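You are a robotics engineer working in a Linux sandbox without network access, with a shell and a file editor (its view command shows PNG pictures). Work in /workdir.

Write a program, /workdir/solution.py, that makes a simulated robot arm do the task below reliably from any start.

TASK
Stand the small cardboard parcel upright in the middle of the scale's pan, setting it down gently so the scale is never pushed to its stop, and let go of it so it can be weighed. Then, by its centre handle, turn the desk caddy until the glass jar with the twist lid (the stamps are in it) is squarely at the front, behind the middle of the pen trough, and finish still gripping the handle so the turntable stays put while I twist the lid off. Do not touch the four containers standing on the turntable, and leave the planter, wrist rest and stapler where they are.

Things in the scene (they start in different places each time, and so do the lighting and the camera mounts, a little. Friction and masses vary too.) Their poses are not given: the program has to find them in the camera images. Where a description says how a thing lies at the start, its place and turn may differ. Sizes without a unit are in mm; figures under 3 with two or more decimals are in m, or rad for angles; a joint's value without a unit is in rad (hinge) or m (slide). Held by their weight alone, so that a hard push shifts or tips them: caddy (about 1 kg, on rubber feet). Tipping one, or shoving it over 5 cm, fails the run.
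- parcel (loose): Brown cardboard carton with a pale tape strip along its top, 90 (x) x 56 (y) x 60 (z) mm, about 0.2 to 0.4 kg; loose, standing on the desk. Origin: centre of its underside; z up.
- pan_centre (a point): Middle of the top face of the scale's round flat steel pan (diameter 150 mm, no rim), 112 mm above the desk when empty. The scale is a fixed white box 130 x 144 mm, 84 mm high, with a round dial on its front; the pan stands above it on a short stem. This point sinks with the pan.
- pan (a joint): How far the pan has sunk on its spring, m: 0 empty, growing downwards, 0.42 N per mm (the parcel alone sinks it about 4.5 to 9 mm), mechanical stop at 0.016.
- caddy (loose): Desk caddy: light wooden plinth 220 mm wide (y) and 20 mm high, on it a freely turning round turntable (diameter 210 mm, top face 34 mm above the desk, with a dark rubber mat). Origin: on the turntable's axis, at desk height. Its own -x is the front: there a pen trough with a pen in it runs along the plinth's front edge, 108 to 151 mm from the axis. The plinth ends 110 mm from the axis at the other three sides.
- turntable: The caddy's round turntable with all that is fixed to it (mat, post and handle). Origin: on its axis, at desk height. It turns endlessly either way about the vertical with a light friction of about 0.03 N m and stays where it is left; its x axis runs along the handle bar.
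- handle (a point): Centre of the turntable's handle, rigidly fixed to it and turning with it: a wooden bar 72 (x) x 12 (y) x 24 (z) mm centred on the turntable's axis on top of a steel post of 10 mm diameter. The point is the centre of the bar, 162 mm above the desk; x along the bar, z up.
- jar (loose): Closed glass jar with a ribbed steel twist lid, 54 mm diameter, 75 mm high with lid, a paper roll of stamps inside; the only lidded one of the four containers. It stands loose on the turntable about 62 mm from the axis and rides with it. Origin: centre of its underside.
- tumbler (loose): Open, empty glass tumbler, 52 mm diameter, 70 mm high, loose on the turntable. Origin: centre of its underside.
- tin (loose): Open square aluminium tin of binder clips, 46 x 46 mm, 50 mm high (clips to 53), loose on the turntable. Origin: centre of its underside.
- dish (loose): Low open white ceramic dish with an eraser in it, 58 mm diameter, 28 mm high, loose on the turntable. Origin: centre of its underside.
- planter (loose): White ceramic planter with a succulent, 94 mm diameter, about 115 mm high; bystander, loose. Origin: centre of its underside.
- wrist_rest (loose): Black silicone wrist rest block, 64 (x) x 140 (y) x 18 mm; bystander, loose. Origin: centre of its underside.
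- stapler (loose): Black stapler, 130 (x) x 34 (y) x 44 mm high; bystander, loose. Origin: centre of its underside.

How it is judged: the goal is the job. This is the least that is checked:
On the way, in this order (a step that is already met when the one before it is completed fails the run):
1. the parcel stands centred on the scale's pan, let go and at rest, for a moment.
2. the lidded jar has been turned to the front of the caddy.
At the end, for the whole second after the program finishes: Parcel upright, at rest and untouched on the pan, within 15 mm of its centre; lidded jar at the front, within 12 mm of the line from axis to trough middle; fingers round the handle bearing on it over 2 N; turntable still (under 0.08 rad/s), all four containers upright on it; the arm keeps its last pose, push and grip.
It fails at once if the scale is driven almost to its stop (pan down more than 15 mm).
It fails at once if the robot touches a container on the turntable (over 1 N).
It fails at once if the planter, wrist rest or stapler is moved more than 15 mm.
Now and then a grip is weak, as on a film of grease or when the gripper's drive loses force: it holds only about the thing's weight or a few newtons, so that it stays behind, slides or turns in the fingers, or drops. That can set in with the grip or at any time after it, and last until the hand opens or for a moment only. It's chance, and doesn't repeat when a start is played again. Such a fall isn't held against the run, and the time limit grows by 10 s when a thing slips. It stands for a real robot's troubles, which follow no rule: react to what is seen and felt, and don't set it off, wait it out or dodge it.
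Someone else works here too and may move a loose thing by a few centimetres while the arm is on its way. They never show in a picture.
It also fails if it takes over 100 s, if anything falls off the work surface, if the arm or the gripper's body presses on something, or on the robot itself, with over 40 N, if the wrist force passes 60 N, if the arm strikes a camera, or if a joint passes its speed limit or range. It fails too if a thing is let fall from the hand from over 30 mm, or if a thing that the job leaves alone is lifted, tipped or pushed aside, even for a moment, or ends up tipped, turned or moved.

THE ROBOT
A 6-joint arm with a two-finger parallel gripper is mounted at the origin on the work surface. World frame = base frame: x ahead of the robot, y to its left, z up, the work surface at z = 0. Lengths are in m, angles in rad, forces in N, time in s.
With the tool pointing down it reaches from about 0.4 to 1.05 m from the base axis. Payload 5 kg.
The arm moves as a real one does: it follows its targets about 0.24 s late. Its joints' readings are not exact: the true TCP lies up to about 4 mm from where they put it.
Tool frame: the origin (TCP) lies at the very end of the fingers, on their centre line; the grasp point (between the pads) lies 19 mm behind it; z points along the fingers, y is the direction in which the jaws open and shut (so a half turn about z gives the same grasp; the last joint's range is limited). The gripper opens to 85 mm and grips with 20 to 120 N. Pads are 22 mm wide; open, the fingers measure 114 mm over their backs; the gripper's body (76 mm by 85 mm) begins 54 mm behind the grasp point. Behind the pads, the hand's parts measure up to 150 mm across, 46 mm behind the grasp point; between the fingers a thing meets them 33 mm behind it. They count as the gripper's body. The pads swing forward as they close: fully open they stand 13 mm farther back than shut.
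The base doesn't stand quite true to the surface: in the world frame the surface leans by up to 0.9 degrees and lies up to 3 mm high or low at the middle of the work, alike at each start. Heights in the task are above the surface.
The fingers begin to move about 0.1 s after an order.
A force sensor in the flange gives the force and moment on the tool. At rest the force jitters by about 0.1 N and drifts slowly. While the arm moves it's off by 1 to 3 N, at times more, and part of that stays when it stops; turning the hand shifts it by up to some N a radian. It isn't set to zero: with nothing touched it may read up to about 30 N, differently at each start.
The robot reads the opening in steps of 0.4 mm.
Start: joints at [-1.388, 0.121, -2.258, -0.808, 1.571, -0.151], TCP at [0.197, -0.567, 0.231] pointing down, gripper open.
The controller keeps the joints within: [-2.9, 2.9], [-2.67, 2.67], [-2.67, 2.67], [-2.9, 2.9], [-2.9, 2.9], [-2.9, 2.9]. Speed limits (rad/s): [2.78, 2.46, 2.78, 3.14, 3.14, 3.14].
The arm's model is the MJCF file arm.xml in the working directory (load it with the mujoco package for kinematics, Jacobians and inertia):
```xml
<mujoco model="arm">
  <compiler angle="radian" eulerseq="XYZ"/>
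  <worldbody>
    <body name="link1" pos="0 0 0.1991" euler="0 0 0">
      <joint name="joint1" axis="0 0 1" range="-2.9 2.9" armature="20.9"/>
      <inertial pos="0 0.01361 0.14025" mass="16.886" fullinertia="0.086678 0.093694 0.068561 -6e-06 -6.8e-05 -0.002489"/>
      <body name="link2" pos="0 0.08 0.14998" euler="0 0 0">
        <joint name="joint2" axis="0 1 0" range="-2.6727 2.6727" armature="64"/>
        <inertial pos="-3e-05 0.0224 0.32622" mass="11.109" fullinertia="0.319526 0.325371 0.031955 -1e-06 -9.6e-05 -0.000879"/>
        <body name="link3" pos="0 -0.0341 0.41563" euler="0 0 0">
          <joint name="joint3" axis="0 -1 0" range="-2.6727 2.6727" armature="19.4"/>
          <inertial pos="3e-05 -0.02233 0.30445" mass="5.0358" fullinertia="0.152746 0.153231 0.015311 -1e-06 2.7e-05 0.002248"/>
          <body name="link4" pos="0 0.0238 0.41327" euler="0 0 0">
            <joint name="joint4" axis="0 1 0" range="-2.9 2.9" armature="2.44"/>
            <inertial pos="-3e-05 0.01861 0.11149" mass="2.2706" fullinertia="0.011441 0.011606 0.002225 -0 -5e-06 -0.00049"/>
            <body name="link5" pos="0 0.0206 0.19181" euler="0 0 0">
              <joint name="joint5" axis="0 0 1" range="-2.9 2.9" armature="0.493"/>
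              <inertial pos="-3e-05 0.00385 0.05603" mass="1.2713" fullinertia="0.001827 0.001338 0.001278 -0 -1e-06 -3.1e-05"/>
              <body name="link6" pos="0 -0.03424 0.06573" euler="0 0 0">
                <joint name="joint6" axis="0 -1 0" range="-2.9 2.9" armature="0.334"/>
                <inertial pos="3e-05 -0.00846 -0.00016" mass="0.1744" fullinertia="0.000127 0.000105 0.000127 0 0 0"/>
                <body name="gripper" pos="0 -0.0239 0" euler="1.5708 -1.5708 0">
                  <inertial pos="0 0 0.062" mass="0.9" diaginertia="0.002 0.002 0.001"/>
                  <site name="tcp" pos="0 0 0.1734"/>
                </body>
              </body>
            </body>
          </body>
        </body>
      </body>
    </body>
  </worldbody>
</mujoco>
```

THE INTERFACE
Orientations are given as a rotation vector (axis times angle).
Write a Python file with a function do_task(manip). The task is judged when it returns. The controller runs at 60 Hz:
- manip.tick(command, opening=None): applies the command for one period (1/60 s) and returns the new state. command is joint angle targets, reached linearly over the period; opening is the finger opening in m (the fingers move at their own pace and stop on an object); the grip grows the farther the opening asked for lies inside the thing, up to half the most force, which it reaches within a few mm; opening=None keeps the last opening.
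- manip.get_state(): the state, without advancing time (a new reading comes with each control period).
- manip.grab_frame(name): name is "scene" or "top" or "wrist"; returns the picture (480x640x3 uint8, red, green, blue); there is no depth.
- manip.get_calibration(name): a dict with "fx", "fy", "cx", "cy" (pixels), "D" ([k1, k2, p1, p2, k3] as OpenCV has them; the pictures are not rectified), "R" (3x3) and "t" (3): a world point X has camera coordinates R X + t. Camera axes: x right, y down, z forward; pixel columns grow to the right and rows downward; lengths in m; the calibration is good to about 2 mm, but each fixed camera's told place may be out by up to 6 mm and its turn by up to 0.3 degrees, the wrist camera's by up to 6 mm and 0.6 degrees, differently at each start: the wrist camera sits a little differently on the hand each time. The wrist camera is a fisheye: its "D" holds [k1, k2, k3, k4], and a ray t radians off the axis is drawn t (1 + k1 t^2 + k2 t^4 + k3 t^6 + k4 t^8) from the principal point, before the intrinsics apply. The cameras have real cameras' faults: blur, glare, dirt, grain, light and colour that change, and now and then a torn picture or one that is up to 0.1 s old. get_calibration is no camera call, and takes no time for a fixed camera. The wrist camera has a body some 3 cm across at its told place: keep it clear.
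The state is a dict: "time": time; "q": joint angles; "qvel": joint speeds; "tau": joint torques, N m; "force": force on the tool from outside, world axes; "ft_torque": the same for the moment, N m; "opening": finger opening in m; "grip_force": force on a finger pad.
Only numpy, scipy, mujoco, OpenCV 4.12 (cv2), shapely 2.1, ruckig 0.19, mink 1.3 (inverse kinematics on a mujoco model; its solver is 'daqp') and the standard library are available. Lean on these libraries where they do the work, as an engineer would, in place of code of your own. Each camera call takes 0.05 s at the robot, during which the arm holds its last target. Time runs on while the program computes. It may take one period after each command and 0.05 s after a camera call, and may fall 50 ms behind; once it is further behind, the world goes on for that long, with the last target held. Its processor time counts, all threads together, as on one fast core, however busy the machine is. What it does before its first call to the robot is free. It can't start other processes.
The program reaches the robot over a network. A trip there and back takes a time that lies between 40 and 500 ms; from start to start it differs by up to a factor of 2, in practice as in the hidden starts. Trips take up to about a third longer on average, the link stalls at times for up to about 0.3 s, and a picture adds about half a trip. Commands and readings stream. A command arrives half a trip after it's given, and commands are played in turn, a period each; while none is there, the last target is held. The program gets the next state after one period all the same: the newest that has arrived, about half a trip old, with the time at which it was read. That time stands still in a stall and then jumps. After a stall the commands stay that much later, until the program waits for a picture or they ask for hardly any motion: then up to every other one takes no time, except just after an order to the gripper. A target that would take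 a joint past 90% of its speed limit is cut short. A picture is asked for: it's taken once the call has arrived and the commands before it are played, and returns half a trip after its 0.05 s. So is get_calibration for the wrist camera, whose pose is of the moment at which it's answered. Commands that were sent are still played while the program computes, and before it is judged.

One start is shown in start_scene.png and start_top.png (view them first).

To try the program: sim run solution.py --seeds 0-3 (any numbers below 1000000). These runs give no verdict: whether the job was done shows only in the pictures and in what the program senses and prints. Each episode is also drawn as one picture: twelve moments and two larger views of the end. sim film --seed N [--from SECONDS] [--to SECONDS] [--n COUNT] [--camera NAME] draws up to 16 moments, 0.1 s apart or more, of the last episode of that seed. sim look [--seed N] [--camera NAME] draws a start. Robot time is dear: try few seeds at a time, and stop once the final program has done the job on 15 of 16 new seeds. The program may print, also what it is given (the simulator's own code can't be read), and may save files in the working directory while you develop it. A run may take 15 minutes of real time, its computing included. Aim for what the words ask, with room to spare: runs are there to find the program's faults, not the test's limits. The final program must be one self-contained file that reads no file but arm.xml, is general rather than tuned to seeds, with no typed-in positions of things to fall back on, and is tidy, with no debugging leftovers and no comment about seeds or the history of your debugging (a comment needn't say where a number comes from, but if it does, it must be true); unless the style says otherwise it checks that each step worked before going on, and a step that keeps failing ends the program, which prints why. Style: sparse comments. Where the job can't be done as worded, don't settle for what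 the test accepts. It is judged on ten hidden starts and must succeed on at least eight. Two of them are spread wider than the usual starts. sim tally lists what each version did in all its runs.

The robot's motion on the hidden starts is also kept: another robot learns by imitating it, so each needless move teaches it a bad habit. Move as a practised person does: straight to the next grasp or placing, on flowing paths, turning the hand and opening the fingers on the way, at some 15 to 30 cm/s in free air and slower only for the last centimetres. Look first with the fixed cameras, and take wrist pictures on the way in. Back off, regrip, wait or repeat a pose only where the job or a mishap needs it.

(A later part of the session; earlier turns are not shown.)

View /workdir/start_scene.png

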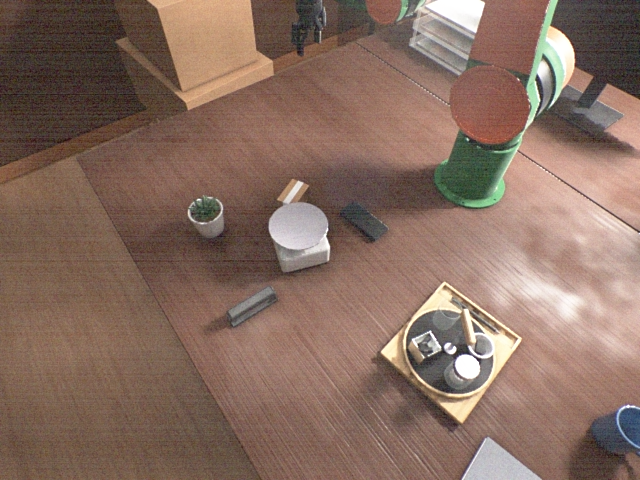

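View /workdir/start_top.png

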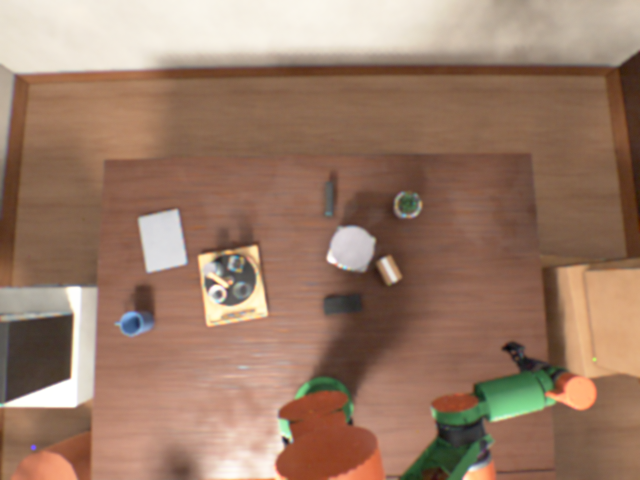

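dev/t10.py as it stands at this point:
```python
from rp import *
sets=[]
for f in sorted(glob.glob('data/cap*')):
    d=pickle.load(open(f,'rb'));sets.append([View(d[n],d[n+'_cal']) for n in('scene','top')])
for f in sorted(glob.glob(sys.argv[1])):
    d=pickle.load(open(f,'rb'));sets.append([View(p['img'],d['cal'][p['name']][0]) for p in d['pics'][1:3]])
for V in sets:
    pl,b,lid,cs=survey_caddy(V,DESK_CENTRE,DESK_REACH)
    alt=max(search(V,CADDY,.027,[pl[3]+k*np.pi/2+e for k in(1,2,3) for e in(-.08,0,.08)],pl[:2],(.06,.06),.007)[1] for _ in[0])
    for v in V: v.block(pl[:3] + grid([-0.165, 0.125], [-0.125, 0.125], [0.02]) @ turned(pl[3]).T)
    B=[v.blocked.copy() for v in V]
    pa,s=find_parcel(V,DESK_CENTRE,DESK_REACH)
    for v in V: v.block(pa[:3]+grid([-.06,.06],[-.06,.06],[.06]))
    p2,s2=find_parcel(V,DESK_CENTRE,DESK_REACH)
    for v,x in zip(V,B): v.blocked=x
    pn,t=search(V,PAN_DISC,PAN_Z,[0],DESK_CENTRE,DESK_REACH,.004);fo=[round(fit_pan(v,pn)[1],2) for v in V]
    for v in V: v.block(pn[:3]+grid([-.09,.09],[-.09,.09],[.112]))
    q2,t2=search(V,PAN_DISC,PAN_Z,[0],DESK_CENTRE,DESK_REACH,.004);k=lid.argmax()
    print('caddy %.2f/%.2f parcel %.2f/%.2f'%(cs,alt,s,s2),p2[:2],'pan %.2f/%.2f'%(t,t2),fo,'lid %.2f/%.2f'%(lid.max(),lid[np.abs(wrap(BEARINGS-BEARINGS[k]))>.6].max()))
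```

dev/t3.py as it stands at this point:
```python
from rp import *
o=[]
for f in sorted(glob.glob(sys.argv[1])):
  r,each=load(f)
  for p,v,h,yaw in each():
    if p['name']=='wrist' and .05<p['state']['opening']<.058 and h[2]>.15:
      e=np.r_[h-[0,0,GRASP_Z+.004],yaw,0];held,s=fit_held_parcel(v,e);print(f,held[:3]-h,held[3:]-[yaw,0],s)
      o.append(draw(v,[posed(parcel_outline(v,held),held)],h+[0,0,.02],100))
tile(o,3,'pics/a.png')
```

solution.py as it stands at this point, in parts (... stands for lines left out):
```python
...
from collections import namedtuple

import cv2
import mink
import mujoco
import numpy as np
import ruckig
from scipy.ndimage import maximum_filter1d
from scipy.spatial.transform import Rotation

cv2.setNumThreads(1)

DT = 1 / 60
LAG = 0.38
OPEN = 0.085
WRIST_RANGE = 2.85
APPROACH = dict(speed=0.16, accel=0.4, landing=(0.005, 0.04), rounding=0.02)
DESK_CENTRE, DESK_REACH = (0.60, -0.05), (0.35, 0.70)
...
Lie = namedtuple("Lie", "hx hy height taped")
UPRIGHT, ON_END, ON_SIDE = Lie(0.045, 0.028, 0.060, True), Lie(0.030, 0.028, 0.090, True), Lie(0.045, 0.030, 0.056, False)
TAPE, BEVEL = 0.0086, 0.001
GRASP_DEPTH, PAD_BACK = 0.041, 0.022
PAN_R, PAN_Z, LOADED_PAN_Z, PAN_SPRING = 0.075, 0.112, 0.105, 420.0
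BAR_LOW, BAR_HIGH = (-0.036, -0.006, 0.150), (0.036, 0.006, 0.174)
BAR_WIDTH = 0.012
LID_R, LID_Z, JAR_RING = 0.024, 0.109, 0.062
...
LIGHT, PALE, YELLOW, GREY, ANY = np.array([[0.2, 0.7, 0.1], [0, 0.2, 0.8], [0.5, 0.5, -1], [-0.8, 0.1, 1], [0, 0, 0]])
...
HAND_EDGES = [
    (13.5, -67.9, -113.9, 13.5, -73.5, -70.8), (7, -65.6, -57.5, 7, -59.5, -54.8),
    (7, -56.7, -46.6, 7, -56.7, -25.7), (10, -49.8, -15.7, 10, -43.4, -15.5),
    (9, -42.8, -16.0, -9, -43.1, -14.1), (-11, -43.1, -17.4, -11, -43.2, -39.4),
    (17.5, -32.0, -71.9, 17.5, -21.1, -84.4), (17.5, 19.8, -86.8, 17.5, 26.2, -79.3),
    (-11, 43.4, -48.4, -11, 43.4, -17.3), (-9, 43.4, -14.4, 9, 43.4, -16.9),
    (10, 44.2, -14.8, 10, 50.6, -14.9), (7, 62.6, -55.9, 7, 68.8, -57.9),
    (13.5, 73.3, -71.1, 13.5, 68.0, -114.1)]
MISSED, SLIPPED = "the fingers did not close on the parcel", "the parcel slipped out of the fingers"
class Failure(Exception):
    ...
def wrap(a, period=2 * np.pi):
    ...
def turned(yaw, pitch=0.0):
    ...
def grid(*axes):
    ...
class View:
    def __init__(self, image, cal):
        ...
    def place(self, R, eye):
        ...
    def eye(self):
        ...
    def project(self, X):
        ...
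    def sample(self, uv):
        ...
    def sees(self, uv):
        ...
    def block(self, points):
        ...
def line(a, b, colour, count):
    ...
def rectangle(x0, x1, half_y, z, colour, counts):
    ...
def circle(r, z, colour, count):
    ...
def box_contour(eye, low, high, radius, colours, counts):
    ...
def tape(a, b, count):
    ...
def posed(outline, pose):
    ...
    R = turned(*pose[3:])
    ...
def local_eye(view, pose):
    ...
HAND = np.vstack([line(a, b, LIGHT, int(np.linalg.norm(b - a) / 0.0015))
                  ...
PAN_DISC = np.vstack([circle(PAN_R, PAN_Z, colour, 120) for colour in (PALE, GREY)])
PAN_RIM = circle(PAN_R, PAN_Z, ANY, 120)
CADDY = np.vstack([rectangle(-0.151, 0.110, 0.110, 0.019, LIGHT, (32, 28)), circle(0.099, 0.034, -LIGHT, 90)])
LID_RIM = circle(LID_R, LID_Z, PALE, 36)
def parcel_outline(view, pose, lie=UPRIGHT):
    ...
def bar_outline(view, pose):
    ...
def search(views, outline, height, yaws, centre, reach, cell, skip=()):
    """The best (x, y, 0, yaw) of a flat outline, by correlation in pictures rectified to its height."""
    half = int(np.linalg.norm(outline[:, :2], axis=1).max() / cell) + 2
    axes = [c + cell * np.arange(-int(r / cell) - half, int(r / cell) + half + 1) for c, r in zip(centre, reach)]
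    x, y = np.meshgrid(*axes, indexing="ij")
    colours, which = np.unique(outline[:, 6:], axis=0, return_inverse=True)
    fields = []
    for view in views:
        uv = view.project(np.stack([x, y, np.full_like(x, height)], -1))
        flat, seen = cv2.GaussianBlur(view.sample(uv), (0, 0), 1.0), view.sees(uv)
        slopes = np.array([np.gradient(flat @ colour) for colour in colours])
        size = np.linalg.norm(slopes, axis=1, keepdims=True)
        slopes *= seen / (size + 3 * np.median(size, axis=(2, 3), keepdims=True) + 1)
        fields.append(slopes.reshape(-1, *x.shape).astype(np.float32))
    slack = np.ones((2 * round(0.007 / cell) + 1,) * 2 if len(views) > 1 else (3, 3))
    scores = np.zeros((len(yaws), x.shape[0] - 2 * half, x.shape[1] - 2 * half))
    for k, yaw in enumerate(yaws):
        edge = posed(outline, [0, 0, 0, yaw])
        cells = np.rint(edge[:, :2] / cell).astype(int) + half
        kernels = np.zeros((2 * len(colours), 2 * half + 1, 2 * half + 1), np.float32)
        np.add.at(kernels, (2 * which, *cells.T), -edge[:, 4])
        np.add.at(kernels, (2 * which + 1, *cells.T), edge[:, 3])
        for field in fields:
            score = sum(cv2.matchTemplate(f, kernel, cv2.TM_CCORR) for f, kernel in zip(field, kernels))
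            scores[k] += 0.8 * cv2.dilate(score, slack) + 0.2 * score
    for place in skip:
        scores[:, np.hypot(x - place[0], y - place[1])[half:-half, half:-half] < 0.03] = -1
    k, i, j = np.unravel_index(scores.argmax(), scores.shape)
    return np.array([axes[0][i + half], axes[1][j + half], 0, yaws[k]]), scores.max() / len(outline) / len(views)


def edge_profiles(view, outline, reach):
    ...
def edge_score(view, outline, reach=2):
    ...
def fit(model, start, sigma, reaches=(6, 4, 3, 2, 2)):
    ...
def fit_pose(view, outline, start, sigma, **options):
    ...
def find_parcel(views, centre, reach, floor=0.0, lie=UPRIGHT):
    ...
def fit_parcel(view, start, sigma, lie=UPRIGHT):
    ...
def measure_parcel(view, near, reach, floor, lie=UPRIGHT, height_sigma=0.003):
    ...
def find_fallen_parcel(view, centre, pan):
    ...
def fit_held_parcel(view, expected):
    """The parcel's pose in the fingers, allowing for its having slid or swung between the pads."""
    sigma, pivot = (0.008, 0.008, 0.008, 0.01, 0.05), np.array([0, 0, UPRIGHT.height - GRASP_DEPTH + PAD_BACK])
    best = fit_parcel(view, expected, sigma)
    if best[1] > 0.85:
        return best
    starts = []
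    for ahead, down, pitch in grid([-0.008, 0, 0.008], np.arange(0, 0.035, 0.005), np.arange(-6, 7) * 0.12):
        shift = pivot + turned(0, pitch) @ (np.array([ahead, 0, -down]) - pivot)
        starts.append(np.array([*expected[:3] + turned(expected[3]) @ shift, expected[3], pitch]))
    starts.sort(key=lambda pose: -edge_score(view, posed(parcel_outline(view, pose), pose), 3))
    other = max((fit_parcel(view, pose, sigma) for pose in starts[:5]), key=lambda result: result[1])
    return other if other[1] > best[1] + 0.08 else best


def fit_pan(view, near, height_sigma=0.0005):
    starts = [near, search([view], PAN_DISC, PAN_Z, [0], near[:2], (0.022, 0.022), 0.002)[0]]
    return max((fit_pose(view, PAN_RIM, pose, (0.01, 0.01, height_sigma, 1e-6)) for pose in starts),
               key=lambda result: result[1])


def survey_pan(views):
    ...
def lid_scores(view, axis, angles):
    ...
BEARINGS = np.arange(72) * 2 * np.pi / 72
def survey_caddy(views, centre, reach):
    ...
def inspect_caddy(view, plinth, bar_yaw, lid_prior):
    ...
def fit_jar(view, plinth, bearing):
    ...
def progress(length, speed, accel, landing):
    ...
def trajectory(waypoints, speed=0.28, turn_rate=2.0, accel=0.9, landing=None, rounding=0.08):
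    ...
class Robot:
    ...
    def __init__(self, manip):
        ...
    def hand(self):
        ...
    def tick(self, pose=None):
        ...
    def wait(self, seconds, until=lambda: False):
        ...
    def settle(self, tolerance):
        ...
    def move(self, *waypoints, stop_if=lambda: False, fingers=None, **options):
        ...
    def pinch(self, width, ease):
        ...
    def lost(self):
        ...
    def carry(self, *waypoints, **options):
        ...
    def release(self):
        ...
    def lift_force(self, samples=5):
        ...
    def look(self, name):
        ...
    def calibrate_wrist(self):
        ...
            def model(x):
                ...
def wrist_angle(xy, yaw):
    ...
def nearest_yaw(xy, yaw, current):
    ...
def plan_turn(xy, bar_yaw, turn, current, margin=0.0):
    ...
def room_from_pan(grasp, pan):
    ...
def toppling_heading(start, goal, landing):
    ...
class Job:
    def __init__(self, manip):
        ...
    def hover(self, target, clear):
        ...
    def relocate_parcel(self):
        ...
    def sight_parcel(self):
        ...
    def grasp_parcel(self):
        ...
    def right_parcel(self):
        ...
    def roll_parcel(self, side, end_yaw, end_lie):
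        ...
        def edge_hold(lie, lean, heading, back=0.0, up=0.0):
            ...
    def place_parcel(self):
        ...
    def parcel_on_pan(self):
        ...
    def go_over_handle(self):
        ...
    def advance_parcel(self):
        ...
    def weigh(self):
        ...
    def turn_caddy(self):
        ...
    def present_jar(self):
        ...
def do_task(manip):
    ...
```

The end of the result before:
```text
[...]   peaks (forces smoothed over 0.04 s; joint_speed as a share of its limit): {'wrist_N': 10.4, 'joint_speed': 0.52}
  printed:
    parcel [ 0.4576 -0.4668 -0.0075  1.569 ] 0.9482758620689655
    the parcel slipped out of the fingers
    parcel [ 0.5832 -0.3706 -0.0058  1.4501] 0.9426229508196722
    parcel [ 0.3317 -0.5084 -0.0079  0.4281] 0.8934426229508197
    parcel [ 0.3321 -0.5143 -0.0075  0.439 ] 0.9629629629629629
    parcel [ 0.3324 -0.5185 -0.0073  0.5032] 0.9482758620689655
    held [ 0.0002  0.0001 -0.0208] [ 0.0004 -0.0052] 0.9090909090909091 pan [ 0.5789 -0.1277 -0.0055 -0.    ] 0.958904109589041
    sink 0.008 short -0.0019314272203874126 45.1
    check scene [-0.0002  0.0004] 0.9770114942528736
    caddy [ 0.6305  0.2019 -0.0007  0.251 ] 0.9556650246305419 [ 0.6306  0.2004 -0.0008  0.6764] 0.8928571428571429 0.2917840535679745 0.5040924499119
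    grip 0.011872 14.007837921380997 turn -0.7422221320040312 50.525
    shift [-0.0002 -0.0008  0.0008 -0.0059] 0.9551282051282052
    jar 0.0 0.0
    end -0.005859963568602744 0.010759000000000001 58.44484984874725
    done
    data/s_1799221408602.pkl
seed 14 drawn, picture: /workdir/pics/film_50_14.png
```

```bash
cd /workdir; python - <<'E'
s=open('solution.py').read()
def rep(a,b):
    global s
    assert s.count(a)==1,a
    s=s.replace(a,b)
rep("""        uv = view.project(np.stack([x, y, np.full_like(x, height)], -1))
""","""        uv = np.dstack([zoom(c, np.divide(x.shape, c.shape), order=1, mode="nearest") for c in view.project(knots).T])
""")
rep("    colours, which = np","    knots = grid(*[np.linspace(a[0], a[-1], len(a) // 5) for a in axes], [height]).reshape(-1, len(axes[0]) // 5, 3)\n    colours, which = np")
rep("import maximum_filter1d","import maximum_filter1d, zoom")
open('solution.py','w').write(s)
E
python dev/t10.py 'data/c_*' | head -4; sed -i 's/,100))$/,130,2))/' dev/t3.py;  time python dev/t3.py 'data/s_1799221[12]*'
```

View /workdir/pics/a.png

```text
caddy 0.68/0.48 parcel 0.71/0.37 [ 0.74  -0.282] pan 0.63/0.31 [0.66, 0.69] lid 0.56/0.24
caddy 0.74/0.53 parcel 0.78/0.42 [ 0.644 -0.038] pan 0.67/0.37 [0.81, 0.81] lid 0.66/0.28
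caddy 0.70/0.51 parcel 0.64/0.36 [ 0.744 -0.202] pan 0.61/0.30 [0.85, 0.83] lid 0.66/0.19
caddy 0.70/0.51 parcel 0.73/0.40 [ 0.536 -0.082] pan 0.62/0.36 [0.85, 0.88] lid 0.47/0.20
retake [ 0.3635  0.188  -0.1423]
Traceback (most recent call last):
  File "/workdir/dev/t3.py", line 5, in <module>
    for p,v,h,yaw in each():
                     ~~~~^^
  File "/workdir/dev/rp.py", line 16, in each
    m.p=p;v=r.look(p['name']);h,R=r.hand();yield p,v,h,np.arctan2(R[1,0],R[0,0])
            ~~~~~~^^^^^^^^^^^
  File "/workdir/solution.py", line 533, in look
    self.settle(0.003)
    ~~~~~~~~~~~^^^^^^^
  File "/workdir/solution.py", line 483, in settle
    self.wait(1.2, lambda: np.linalg.norm(self.hand()[0] - self.pose[:3]) < tolerance
    ~~~~~~~~~^^^^^^^^^^^^^^^^^^^^^^^^^^^^^^^^^^^^^^^^^^^^^^^^^^^^^^^^^^^^^^^^^^^^^^^^
  File "/workdir/solution.py", line 479, in wait
    self.tick()
    ~~~~~~~~~^^
  File "/workdir/solution.py", line 473, in tick
    self.state = self.manip.tick(self.q, self.opening)
                 ^^^^^^^^^^^^^^^
AttributeError: 'Fake' object has no attribute 'tick'

real	0m1.960s
user	0m2.135s
sys	0m0.243s
```

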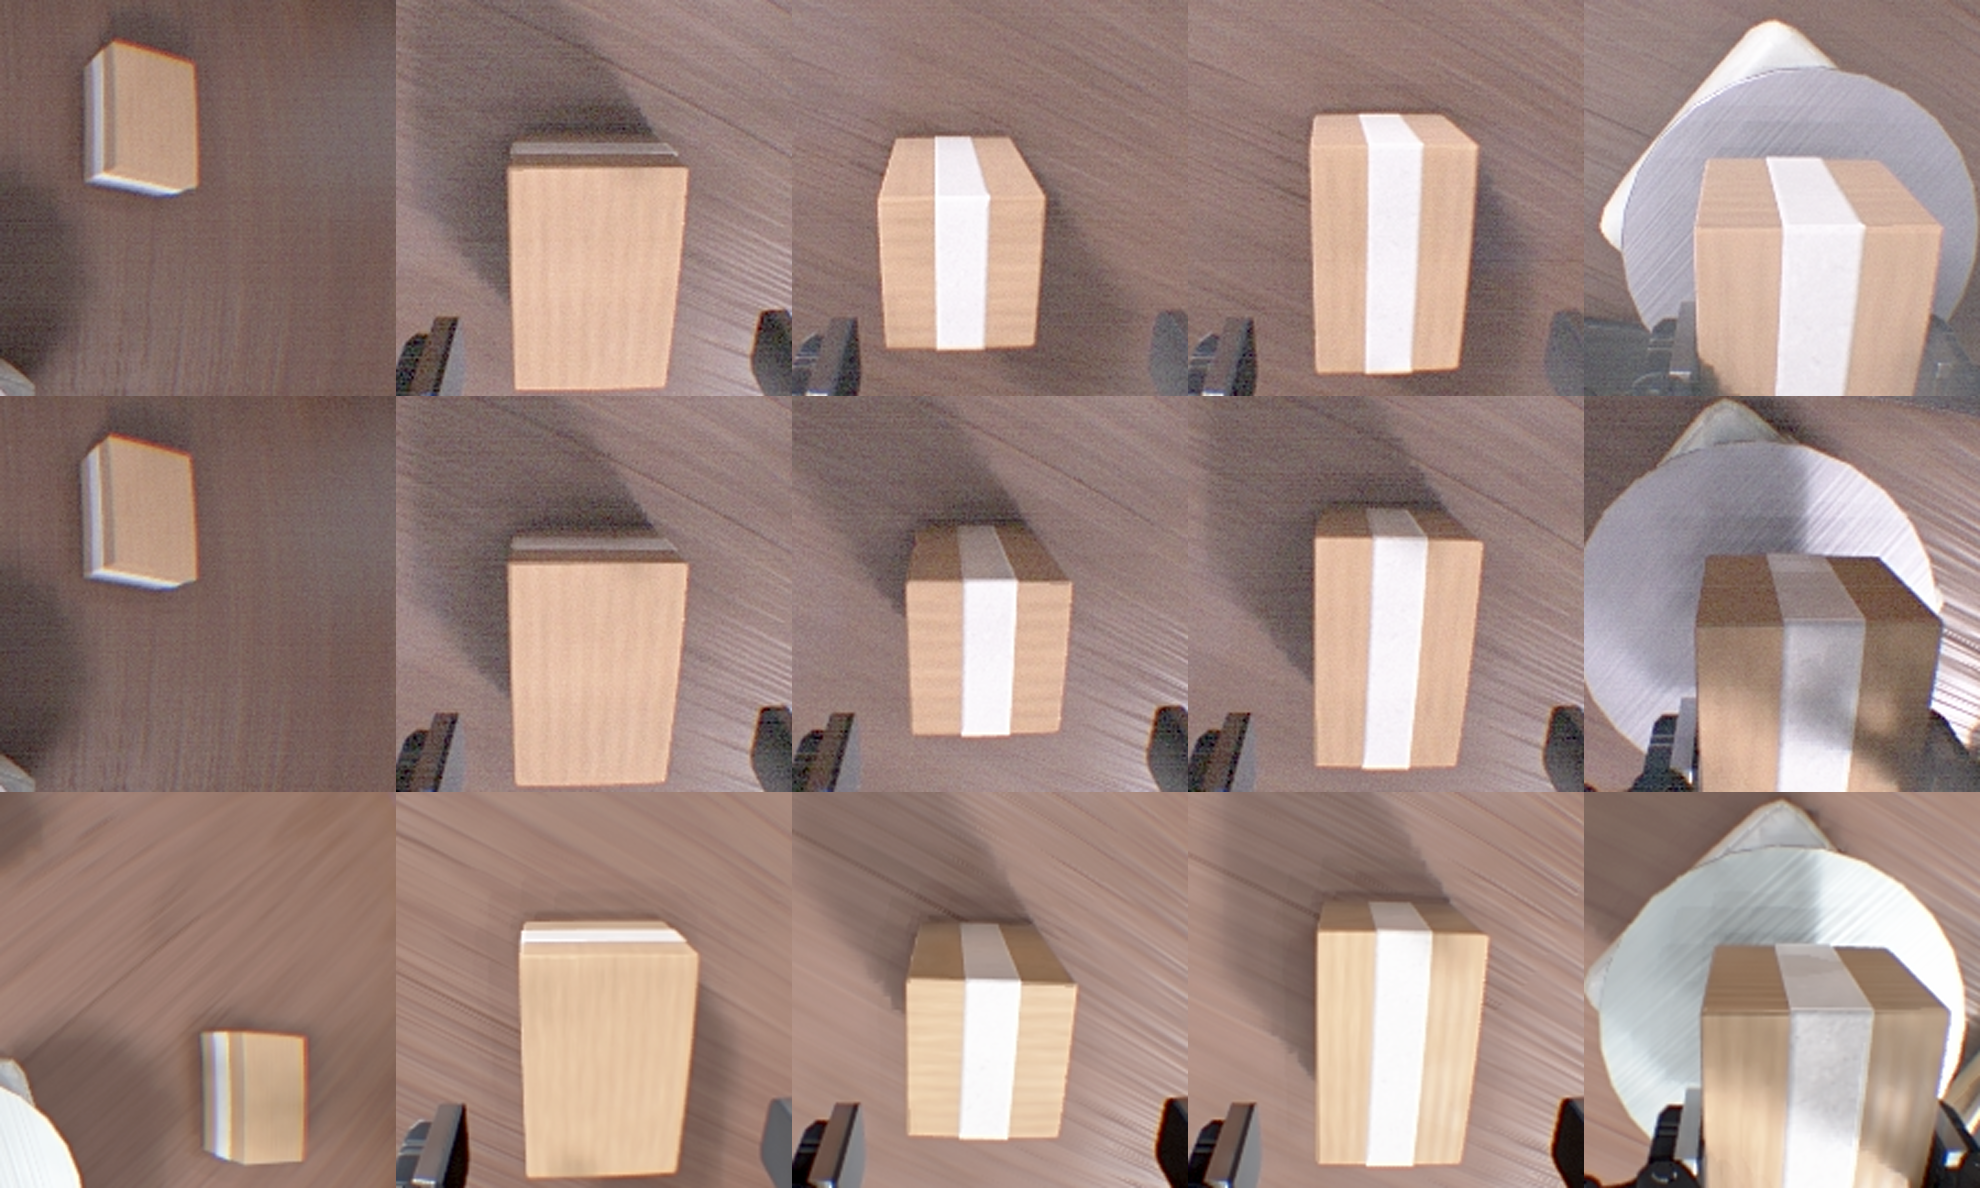

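```bash
cd /workdir; sed -i "s/m.p=p;v=r.look/m.p=p;r.state=p['state'];r.pose[:3]=r.hand()[0];v=r.look/" dev/rp.py; sed -i 's/GRASP_Z+.004/.024/' dev/t3.py; time python dev/t3.py 'data/s_1799221[12]*'
```

View /workdir/pics/a.png

```text
data/s_1799221176254.pkl [ 0.0009 -0.     -0.025 ] [-0.0038 -0.0206] 0.35294117647058826
data/s_1799221176254.pkl [ 0.0009 -0.0001 -0.0249] [-0.0038 -0.022 ] 0.39215686274509803
data/s_1799221176254.pkl [ 0.0011 -0.     -0.0248] [-0.0036 -0.0226] 0.3627450980392157
data/s_1799221255137.pkl [ 0.0125  0.0044 -0.0343] [0.0012 0.28  ] 0.8488372093023255

real	0m5.382s
user	0m5.432s
sys	0m0.232s
```

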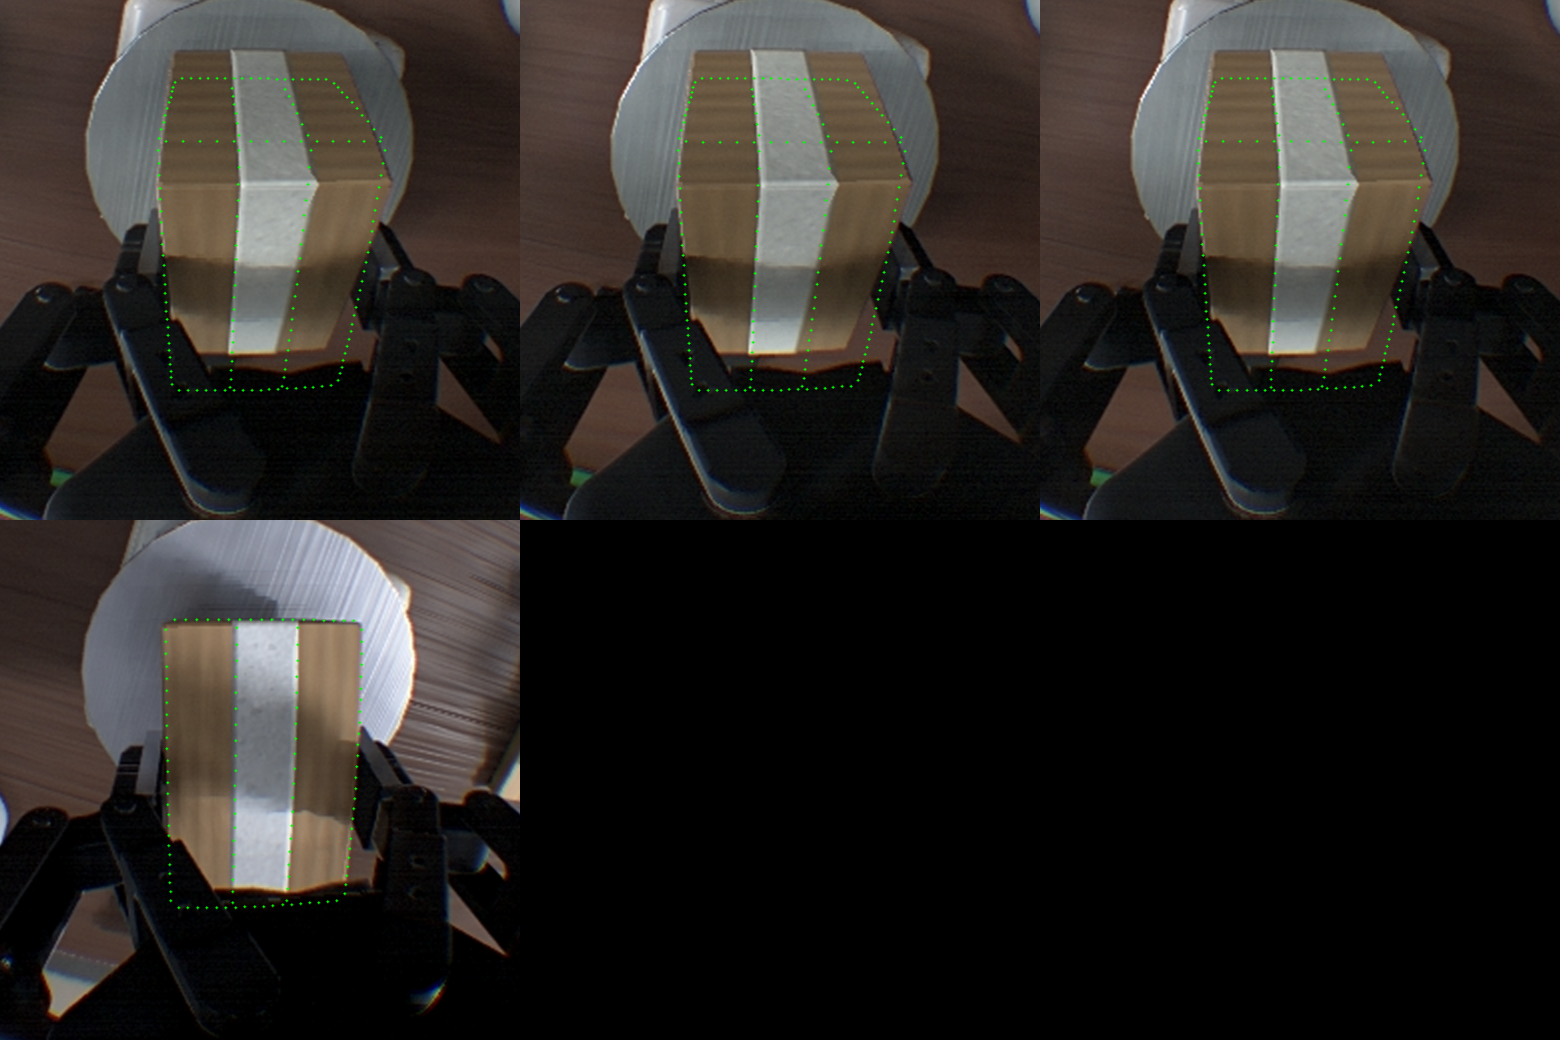

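```bash
cd /workdir; python - <<'E'
s=open('solution.py').read()
def cut(a,b,new):
    global s
    i=s.index(a);j=s.index(b,i);s=s[:i]+new+s[j:]
cut("    sigma, pivot = (0.008","def fit_pan",'''    sigma = (0.008, 0.008, 0.008, 0.01, 0.05)
    best = fit_parcel(view, expected, sigma)
    if best[1] > 0.75:
        return best
    R, pads = turned(expected[3]), np.array([0, 0, UPRIGHT.height - GRASP_DEPTH + PAD_BACK])
    slides = grid(np.arange(-0.021, 0.022, 0.003), [0], np.arange(-0.03, 0.007, 0.003)) @ R.T
    starts = []
    for pitch in np.arange(-8, 9) * 0.09:
        pose = np.array([*expected[:3] + R @ (pads - turned(0, pitch) @ pads), expected[3], pitch])
        outline = posed(parcel_outline(view, pose), pose)[::3]
        slid = (outline + np.pad(slides, ((0, 0), (0, 6)))[:, None]).reshape(-1, 9)
        uv, _, _, strength = edge_profiles(view, slid, 3)
        scores = (strength.max(1) ** 2).reshape(len(slides), -1).sum(1)
        scores /= view.sees(uv).reshape(len(slides), -1).sum(1) + 5
        starts.append((scores.max(), pose + [*slides[scores.argmax()], 0, 0]))
    starts.sort(key=lambda start: -start[0])
    other = max((fit_parcel(view, pose, sigma) for _, pose in starts[:6]), key=lambda result: result[1])
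    return other if other[1] > best[1] + 0.08 else best


''')
open('solution.py','w').write(s)
E
time python dev/t3.py 'data/s_1799221[12]*'; python dev/t3.py 'data/col*';python dev/t3.py 'data/s_1799221[12]*' >/dev/null
```

View /workdir/pics/a.png

```text
data/s_1799221176254.pkl [ 0.0154  0.0024 -0.0276] [-0.0035 -0.3405] 0.8952380952380953
data/s_1799221176254.pkl [ 0.0155  0.0025 -0.0274] [-0.0032 -0.34  ] 0.9142857142857143
data/s_1799221176254.pkl [ 0.0154  0.0025 -0.0274] [-0.0036 -0.3384] 0.9238095238095239
data/s_1799221255137.pkl [ 0.0129  0.0046 -0.034 ] [0.0006 0.2826] 0.8787878787878788
data/col_1799217940668.pkl [ 0.0017 -0.0029 -0.0306] [-0.0085 -0.0125] 0.7037037037037037
data/col_1799217942296.pkl [-0.0037 -0.0106 -0.0315] [-0.011  0.01 ] 0.8559322033898306

real	0m8.684s
user	0m8.834s
sys	0m0.292s
```

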